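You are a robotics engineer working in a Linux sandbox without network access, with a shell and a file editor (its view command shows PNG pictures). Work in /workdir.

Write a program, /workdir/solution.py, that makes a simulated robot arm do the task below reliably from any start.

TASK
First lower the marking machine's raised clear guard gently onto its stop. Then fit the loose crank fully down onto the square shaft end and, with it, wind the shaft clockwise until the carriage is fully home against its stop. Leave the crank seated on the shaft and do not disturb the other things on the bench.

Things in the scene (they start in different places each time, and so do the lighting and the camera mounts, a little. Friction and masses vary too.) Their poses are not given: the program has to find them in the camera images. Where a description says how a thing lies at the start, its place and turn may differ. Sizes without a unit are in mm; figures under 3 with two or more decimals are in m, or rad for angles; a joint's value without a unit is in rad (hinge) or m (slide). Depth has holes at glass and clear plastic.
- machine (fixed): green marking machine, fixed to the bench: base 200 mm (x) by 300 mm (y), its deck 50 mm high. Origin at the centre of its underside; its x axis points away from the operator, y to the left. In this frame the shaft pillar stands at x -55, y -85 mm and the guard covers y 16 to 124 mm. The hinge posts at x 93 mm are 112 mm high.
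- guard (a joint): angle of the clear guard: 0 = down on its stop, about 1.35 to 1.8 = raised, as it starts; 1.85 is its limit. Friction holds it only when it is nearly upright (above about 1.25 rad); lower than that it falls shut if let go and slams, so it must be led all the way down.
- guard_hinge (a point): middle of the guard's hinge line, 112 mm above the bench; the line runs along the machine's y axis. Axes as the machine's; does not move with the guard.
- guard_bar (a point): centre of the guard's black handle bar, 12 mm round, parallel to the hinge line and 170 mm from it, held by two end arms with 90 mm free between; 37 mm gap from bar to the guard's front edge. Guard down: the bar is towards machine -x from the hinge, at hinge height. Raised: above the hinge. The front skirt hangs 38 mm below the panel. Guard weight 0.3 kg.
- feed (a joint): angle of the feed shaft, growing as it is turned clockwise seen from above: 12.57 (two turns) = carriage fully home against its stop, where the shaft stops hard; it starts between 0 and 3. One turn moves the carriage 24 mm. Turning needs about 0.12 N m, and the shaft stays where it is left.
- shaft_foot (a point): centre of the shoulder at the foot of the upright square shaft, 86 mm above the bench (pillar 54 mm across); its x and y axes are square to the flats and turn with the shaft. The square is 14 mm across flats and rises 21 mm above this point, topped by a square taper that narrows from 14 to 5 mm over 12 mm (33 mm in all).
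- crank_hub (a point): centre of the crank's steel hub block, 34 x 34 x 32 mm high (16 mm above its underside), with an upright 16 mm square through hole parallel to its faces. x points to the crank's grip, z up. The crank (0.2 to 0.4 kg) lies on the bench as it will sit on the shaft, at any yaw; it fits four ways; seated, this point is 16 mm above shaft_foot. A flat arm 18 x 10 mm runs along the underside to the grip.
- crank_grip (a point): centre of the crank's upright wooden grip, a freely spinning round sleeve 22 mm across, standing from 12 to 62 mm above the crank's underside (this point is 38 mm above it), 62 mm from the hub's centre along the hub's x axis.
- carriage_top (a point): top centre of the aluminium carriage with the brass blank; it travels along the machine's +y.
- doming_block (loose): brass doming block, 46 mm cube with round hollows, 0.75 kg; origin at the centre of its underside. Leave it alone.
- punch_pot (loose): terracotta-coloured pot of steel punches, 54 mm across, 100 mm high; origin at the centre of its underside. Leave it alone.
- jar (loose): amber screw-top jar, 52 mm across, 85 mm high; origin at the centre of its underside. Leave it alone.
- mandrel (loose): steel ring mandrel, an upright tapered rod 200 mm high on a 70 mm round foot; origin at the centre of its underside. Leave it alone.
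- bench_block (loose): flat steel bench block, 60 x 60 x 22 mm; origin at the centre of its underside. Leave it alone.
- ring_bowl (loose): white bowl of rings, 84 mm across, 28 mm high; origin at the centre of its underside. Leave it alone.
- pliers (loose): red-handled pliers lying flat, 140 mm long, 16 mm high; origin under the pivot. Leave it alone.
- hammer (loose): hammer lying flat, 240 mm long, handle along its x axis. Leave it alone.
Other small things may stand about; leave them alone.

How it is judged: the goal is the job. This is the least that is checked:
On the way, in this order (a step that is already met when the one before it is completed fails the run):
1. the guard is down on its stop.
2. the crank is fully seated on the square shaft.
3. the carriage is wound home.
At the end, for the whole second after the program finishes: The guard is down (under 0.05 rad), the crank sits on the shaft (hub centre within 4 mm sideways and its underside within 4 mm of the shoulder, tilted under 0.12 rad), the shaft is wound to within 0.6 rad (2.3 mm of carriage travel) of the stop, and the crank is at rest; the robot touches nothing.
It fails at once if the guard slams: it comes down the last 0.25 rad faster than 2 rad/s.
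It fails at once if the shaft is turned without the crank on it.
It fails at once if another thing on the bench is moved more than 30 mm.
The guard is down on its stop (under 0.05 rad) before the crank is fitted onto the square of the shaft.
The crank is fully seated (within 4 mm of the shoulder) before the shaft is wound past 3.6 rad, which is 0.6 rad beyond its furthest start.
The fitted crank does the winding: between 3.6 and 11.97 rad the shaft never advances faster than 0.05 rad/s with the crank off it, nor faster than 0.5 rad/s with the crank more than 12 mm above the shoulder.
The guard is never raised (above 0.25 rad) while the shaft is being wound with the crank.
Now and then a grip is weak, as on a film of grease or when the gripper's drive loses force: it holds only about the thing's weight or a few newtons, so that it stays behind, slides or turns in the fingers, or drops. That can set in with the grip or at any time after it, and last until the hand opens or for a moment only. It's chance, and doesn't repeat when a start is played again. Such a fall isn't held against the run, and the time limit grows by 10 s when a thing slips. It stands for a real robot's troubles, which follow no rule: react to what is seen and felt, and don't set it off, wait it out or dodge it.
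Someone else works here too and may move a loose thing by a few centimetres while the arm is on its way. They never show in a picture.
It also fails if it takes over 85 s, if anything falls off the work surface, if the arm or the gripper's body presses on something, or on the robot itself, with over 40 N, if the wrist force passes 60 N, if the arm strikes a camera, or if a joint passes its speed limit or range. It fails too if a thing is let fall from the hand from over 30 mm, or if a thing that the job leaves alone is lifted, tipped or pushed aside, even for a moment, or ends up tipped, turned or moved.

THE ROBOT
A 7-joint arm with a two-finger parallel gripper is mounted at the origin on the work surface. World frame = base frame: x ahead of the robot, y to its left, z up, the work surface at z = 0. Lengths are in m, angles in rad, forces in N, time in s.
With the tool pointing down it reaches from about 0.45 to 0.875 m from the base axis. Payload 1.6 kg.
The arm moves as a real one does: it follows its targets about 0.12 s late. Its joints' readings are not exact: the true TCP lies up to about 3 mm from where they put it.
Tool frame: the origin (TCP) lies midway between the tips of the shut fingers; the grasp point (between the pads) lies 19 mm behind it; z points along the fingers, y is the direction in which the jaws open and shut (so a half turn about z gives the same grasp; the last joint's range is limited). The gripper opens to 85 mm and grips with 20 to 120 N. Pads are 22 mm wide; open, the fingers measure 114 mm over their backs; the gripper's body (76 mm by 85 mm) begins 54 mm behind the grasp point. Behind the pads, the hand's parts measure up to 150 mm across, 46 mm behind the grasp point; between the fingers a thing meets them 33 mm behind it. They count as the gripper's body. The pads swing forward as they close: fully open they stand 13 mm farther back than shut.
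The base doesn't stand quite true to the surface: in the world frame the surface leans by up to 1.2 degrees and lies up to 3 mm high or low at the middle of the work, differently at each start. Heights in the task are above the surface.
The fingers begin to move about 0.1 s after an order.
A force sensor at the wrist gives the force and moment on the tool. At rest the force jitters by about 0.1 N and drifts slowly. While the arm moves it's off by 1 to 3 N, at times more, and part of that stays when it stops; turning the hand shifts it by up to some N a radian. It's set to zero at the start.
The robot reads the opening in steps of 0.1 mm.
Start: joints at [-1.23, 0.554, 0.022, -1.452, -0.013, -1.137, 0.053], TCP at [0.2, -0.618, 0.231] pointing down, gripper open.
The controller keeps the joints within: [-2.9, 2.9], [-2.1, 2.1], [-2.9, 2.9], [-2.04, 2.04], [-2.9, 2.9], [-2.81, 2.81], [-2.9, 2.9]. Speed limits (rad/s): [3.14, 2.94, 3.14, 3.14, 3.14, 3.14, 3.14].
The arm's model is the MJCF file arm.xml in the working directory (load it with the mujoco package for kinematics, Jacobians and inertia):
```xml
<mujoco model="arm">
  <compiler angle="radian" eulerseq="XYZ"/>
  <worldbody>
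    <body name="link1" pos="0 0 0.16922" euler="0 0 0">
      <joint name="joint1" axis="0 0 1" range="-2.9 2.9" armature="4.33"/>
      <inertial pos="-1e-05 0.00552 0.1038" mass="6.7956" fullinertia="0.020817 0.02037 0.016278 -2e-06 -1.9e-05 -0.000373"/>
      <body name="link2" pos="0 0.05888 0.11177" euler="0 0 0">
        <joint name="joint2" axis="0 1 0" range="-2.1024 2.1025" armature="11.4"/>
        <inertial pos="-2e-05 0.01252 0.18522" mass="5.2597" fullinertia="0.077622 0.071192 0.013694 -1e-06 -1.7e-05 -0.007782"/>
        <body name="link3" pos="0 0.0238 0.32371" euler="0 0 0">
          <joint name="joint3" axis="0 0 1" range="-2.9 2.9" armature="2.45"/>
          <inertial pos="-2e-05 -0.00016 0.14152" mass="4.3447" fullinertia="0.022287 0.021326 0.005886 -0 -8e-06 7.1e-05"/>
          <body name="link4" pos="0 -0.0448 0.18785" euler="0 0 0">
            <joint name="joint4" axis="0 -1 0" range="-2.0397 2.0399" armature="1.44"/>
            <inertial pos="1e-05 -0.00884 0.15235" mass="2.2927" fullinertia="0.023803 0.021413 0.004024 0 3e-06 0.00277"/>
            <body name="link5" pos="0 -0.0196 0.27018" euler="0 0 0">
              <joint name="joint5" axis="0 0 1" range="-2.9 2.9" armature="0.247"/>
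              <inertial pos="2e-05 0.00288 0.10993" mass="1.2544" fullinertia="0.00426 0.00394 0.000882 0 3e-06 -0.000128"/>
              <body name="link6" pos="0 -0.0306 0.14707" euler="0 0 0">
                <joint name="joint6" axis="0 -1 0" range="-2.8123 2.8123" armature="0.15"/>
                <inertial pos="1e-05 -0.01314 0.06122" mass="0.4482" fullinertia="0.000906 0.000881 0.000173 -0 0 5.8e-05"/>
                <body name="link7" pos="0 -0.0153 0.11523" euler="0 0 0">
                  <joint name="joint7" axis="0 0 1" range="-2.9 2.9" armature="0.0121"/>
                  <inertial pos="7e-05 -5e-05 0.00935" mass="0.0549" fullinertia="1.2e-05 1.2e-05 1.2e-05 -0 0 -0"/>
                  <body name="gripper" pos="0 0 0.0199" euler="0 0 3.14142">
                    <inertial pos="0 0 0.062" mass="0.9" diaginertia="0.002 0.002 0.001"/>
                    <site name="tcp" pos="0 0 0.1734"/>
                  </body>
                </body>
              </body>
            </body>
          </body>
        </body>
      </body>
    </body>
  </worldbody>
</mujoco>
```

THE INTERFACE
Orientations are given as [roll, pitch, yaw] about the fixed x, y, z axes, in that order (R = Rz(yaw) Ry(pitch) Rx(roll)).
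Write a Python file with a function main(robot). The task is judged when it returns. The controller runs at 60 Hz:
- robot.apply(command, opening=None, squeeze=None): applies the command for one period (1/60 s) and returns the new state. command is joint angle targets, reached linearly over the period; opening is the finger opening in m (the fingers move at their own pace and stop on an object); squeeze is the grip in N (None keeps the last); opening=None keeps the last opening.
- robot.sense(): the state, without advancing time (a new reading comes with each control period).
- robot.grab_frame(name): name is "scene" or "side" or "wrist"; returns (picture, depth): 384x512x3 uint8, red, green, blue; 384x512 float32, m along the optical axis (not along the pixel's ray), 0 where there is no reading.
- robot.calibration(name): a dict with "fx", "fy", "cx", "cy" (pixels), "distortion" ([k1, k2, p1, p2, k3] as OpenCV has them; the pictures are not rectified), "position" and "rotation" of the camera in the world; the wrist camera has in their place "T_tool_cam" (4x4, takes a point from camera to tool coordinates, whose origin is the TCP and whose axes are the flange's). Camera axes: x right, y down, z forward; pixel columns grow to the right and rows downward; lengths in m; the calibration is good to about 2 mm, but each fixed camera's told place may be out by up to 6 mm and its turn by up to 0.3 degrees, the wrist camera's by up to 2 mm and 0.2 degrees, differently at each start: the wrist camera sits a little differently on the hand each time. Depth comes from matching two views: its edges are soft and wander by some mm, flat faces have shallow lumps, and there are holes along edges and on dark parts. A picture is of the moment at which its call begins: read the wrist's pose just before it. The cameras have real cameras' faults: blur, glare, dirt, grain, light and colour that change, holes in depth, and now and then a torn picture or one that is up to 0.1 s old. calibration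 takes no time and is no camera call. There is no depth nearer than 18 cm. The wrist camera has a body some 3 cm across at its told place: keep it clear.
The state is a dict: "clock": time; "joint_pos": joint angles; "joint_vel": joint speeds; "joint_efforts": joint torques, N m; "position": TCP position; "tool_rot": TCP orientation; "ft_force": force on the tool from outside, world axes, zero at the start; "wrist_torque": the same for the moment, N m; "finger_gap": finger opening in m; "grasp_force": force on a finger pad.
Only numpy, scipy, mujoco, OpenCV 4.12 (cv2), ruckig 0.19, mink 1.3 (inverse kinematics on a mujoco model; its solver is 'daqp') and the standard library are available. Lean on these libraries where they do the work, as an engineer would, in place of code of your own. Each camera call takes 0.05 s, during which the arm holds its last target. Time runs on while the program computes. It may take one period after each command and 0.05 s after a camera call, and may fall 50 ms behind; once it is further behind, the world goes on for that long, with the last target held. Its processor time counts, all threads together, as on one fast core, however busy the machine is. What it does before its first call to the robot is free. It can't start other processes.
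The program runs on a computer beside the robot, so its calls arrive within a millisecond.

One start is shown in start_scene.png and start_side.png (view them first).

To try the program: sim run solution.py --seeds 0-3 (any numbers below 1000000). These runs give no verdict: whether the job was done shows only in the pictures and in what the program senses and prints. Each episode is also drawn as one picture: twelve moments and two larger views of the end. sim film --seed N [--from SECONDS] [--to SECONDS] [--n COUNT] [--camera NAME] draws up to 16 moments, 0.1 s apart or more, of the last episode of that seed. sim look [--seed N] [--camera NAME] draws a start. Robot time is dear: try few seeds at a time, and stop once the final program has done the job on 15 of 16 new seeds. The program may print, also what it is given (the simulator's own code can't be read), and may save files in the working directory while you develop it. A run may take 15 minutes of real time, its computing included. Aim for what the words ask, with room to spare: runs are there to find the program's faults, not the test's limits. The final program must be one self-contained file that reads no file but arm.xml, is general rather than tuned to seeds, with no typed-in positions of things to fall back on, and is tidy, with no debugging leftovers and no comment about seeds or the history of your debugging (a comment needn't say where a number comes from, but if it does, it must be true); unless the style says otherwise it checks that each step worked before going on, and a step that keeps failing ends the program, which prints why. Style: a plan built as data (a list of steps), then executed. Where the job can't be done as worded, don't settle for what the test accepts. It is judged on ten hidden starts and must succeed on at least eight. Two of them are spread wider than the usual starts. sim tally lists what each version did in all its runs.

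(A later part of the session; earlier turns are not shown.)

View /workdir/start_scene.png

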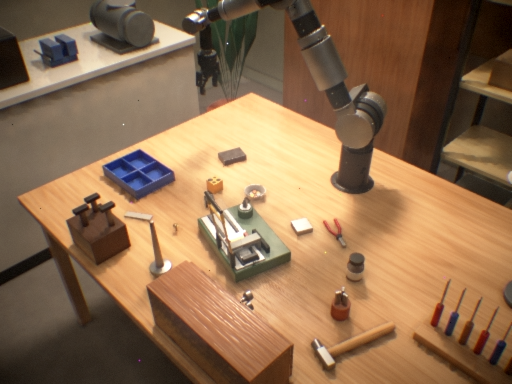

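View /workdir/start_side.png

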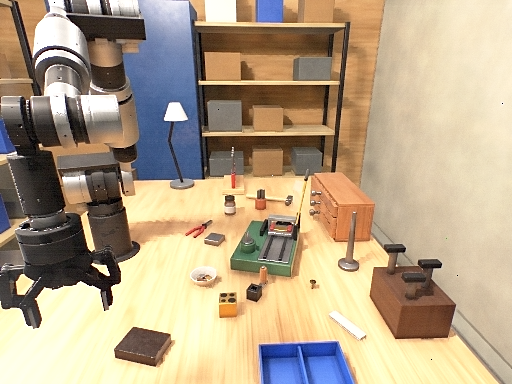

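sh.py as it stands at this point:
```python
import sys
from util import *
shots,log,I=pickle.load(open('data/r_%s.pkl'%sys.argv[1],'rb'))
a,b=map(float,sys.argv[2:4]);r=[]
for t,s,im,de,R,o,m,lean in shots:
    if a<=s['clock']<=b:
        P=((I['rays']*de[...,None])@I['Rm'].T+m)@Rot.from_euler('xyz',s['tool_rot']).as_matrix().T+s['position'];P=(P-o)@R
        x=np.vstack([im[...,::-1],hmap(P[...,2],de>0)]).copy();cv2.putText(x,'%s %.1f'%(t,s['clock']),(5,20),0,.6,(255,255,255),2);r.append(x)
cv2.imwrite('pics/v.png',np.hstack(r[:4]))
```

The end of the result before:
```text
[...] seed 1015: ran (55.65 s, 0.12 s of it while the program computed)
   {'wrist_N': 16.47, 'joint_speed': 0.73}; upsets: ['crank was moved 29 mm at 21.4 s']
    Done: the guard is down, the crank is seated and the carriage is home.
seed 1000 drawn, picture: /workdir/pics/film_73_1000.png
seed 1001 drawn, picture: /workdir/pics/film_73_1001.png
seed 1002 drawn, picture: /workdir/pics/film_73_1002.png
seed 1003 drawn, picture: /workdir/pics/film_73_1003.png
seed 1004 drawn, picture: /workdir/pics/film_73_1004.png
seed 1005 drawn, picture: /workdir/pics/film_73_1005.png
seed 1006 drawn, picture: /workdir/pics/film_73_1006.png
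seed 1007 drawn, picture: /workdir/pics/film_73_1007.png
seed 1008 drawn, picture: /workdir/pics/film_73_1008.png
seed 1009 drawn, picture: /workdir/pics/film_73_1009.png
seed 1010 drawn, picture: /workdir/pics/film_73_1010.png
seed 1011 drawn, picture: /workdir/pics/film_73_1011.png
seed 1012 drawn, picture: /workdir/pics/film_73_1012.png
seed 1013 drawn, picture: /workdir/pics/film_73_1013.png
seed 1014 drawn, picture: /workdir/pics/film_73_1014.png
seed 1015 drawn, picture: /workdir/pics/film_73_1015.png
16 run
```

```bash
cd /workdir; python3 - <<'E'
import cv2,numpy as np
T=[]
for s in range(1000,1016):
    im=cv2.imread('pics/film_73_%d.png'%s)
    t=np.hstack([im[:225,:300],im[450:675,900:],cv2.resize(im[675:,:600],(300,225),interpolation=cv2.INTER_AREA)]).copy();cv2.putText(t,str(s),(5,215),0,.6,(0,255,255),2);T.append(t)
cv2.imwrite('pics/v.png',np.vstack([np.hstack(T[i:i+2]) for i in range(0,16,2)]))
E
sim film --seed 1004 --from 30 --to 46 --n 16 --camera wrist; cp $(ls -t pics/part_*|head -1) pics/p.png; sim tally | tail -30
```

View /workdir/pics/v.png

View /workdir/pics/p.png

```text
picture: /workdir/pics/part_3_1004.png
versions 1-8: 42 runs
version 9, dev.py: 1 runs, on seeds 21; peak wrist force 15 N, highest fall 0 mm, largest shift of a thing to be left alone 0 mm
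version 10, dev.py: 1 runs, on seeds 22; peak wrist force 17 N, highest fall 100 mm, largest shift of a thing to be left alone 0 mm
version 11, dev.py: 1 runs, on seeds 13; peak wrist force 16 N, highest fall 0 mm, largest shift of a thing to be left alone 0 mm
version 12, dev.py: 2 runs, on seeds 21-22; peak wrist force 16 N, highest fall 63 mm, largest shift of a thing to be left alone 0 mm
version 13, dev.py: 2 runs, on seeds 23-24; peak wrist force 17 N, highest fall 0 mm, largest shift of a thing to be left alone 0 mm
version 14, dev.py: 1 runs, on seeds 22; peak wrist force 14 N, highest fall 74 mm, largest shift of a thing to be left alone 11 mm
version 15, dev.py: 1 runs, on seeds 22; peak wrist force 16 N, highest fall 99 mm, largest shift of a thing to be left alone 0 mm
version 16, dev.py: 3 runs, on seeds 23-25; peak wrist force 17 N, highest fall 123 mm, largest shift of a thing to be left alone 0 mm
version 17, dev.py: 1 runs, on seeds 22; peak wrist force 62 N, highest fall 0 mm, largest shift of a thing to be left alone 0 mm
version 18, dev.py: 1 runs, on seeds 25; peak wrist force 17 N, highest fall 47 mm, largest shift of a thing to be left alone 0 mm
version 19, dev.py: 1 runs, on seeds 22; peak wrist force 17 N, highest fall 0 mm, largest shift of a thing to be left alone 0 mm
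version 20, solution.py as it stands: 16 runs, on seeds 1000-1015; peak wrist force 18 N, highest fall 0 mm, largest shift of a thing to be left alone 0 mm
```

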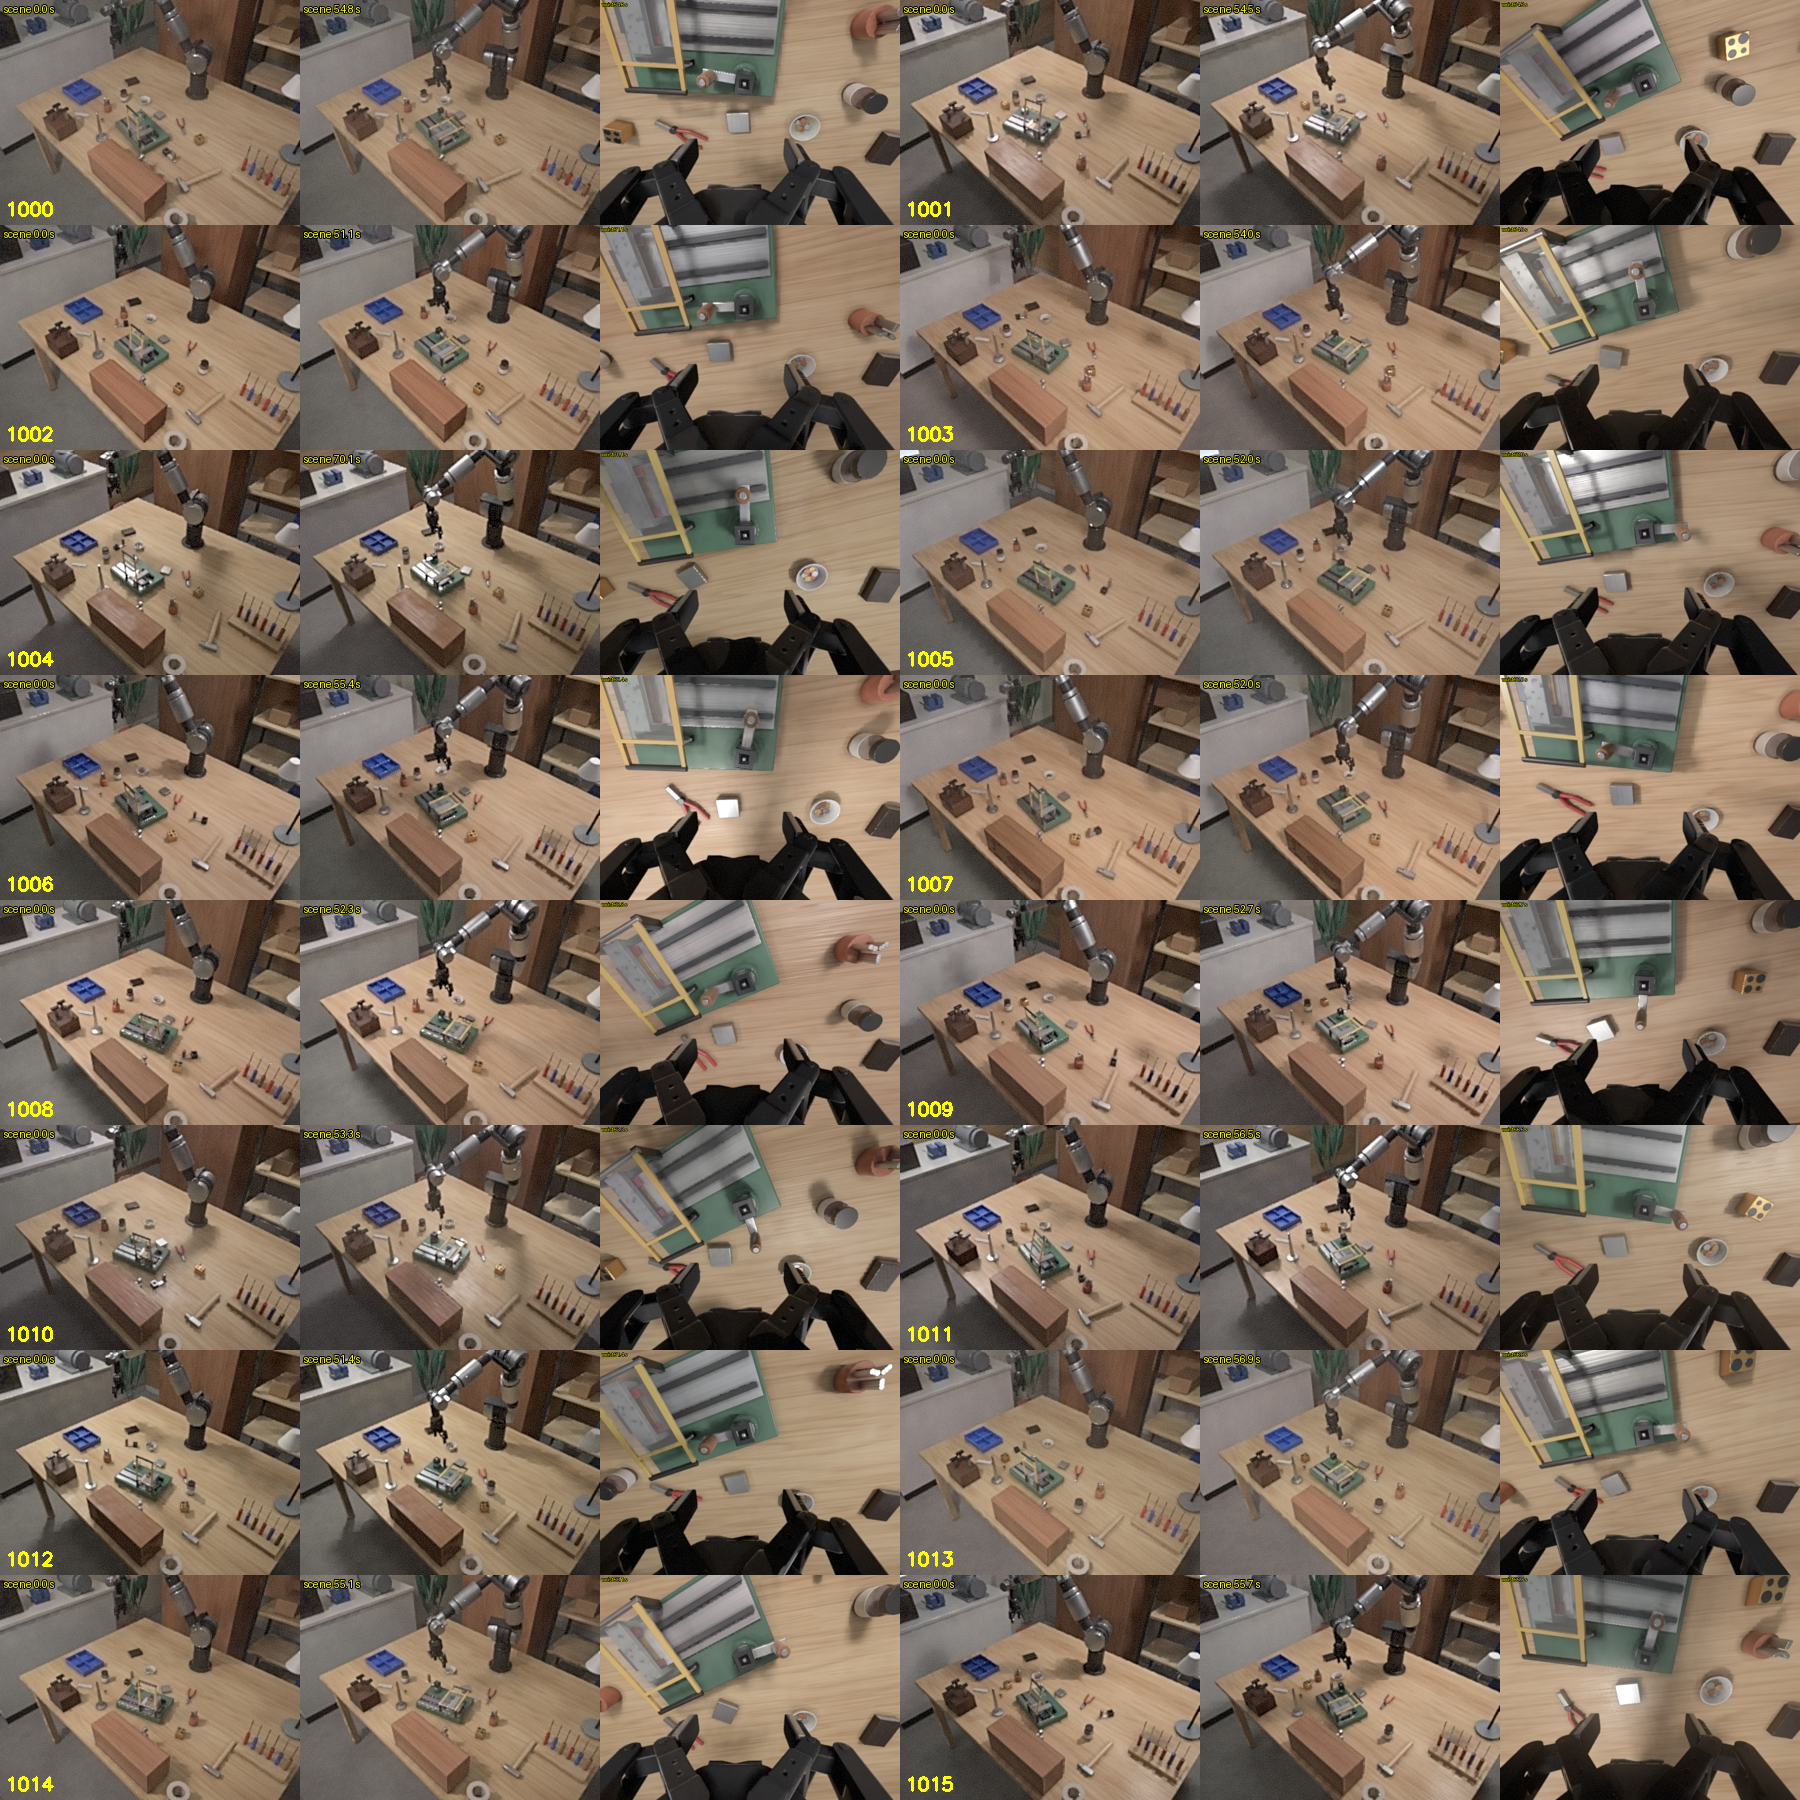

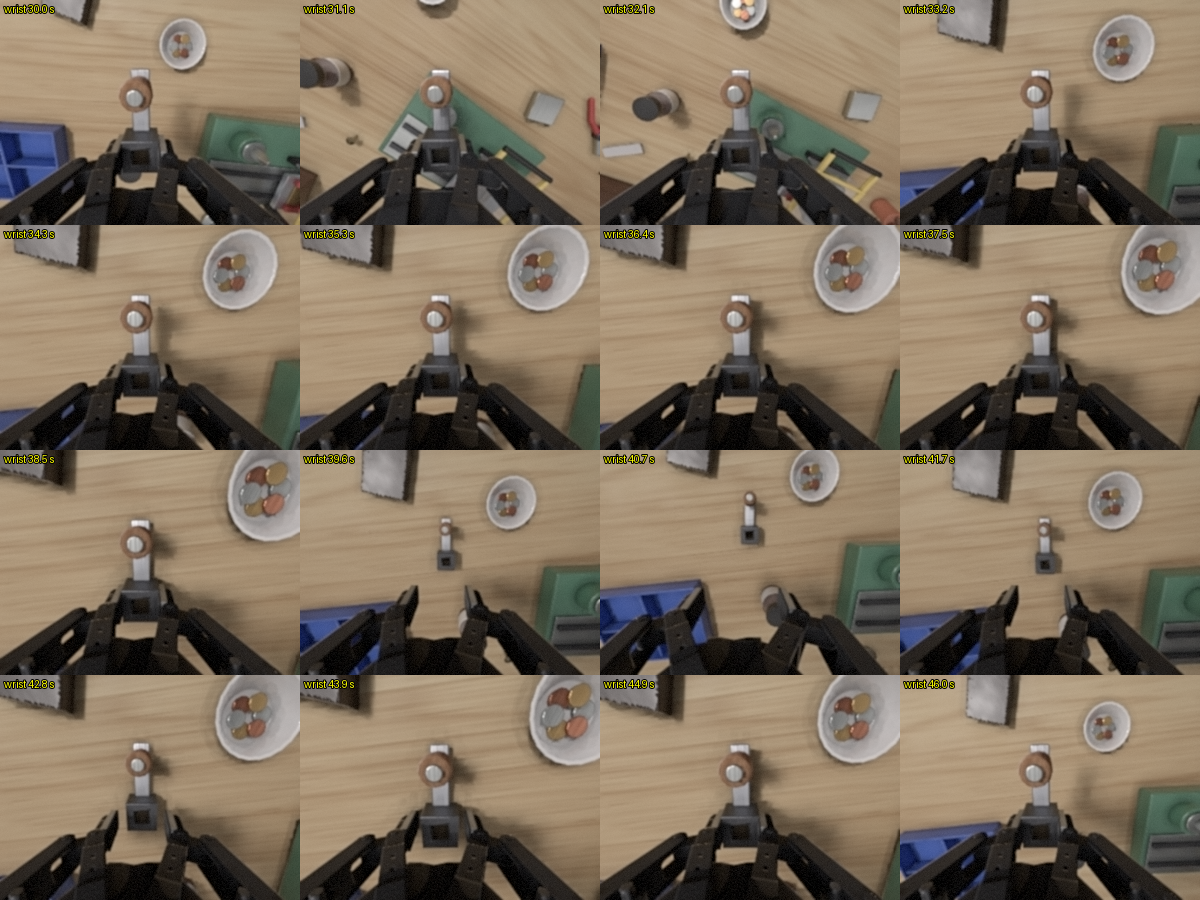

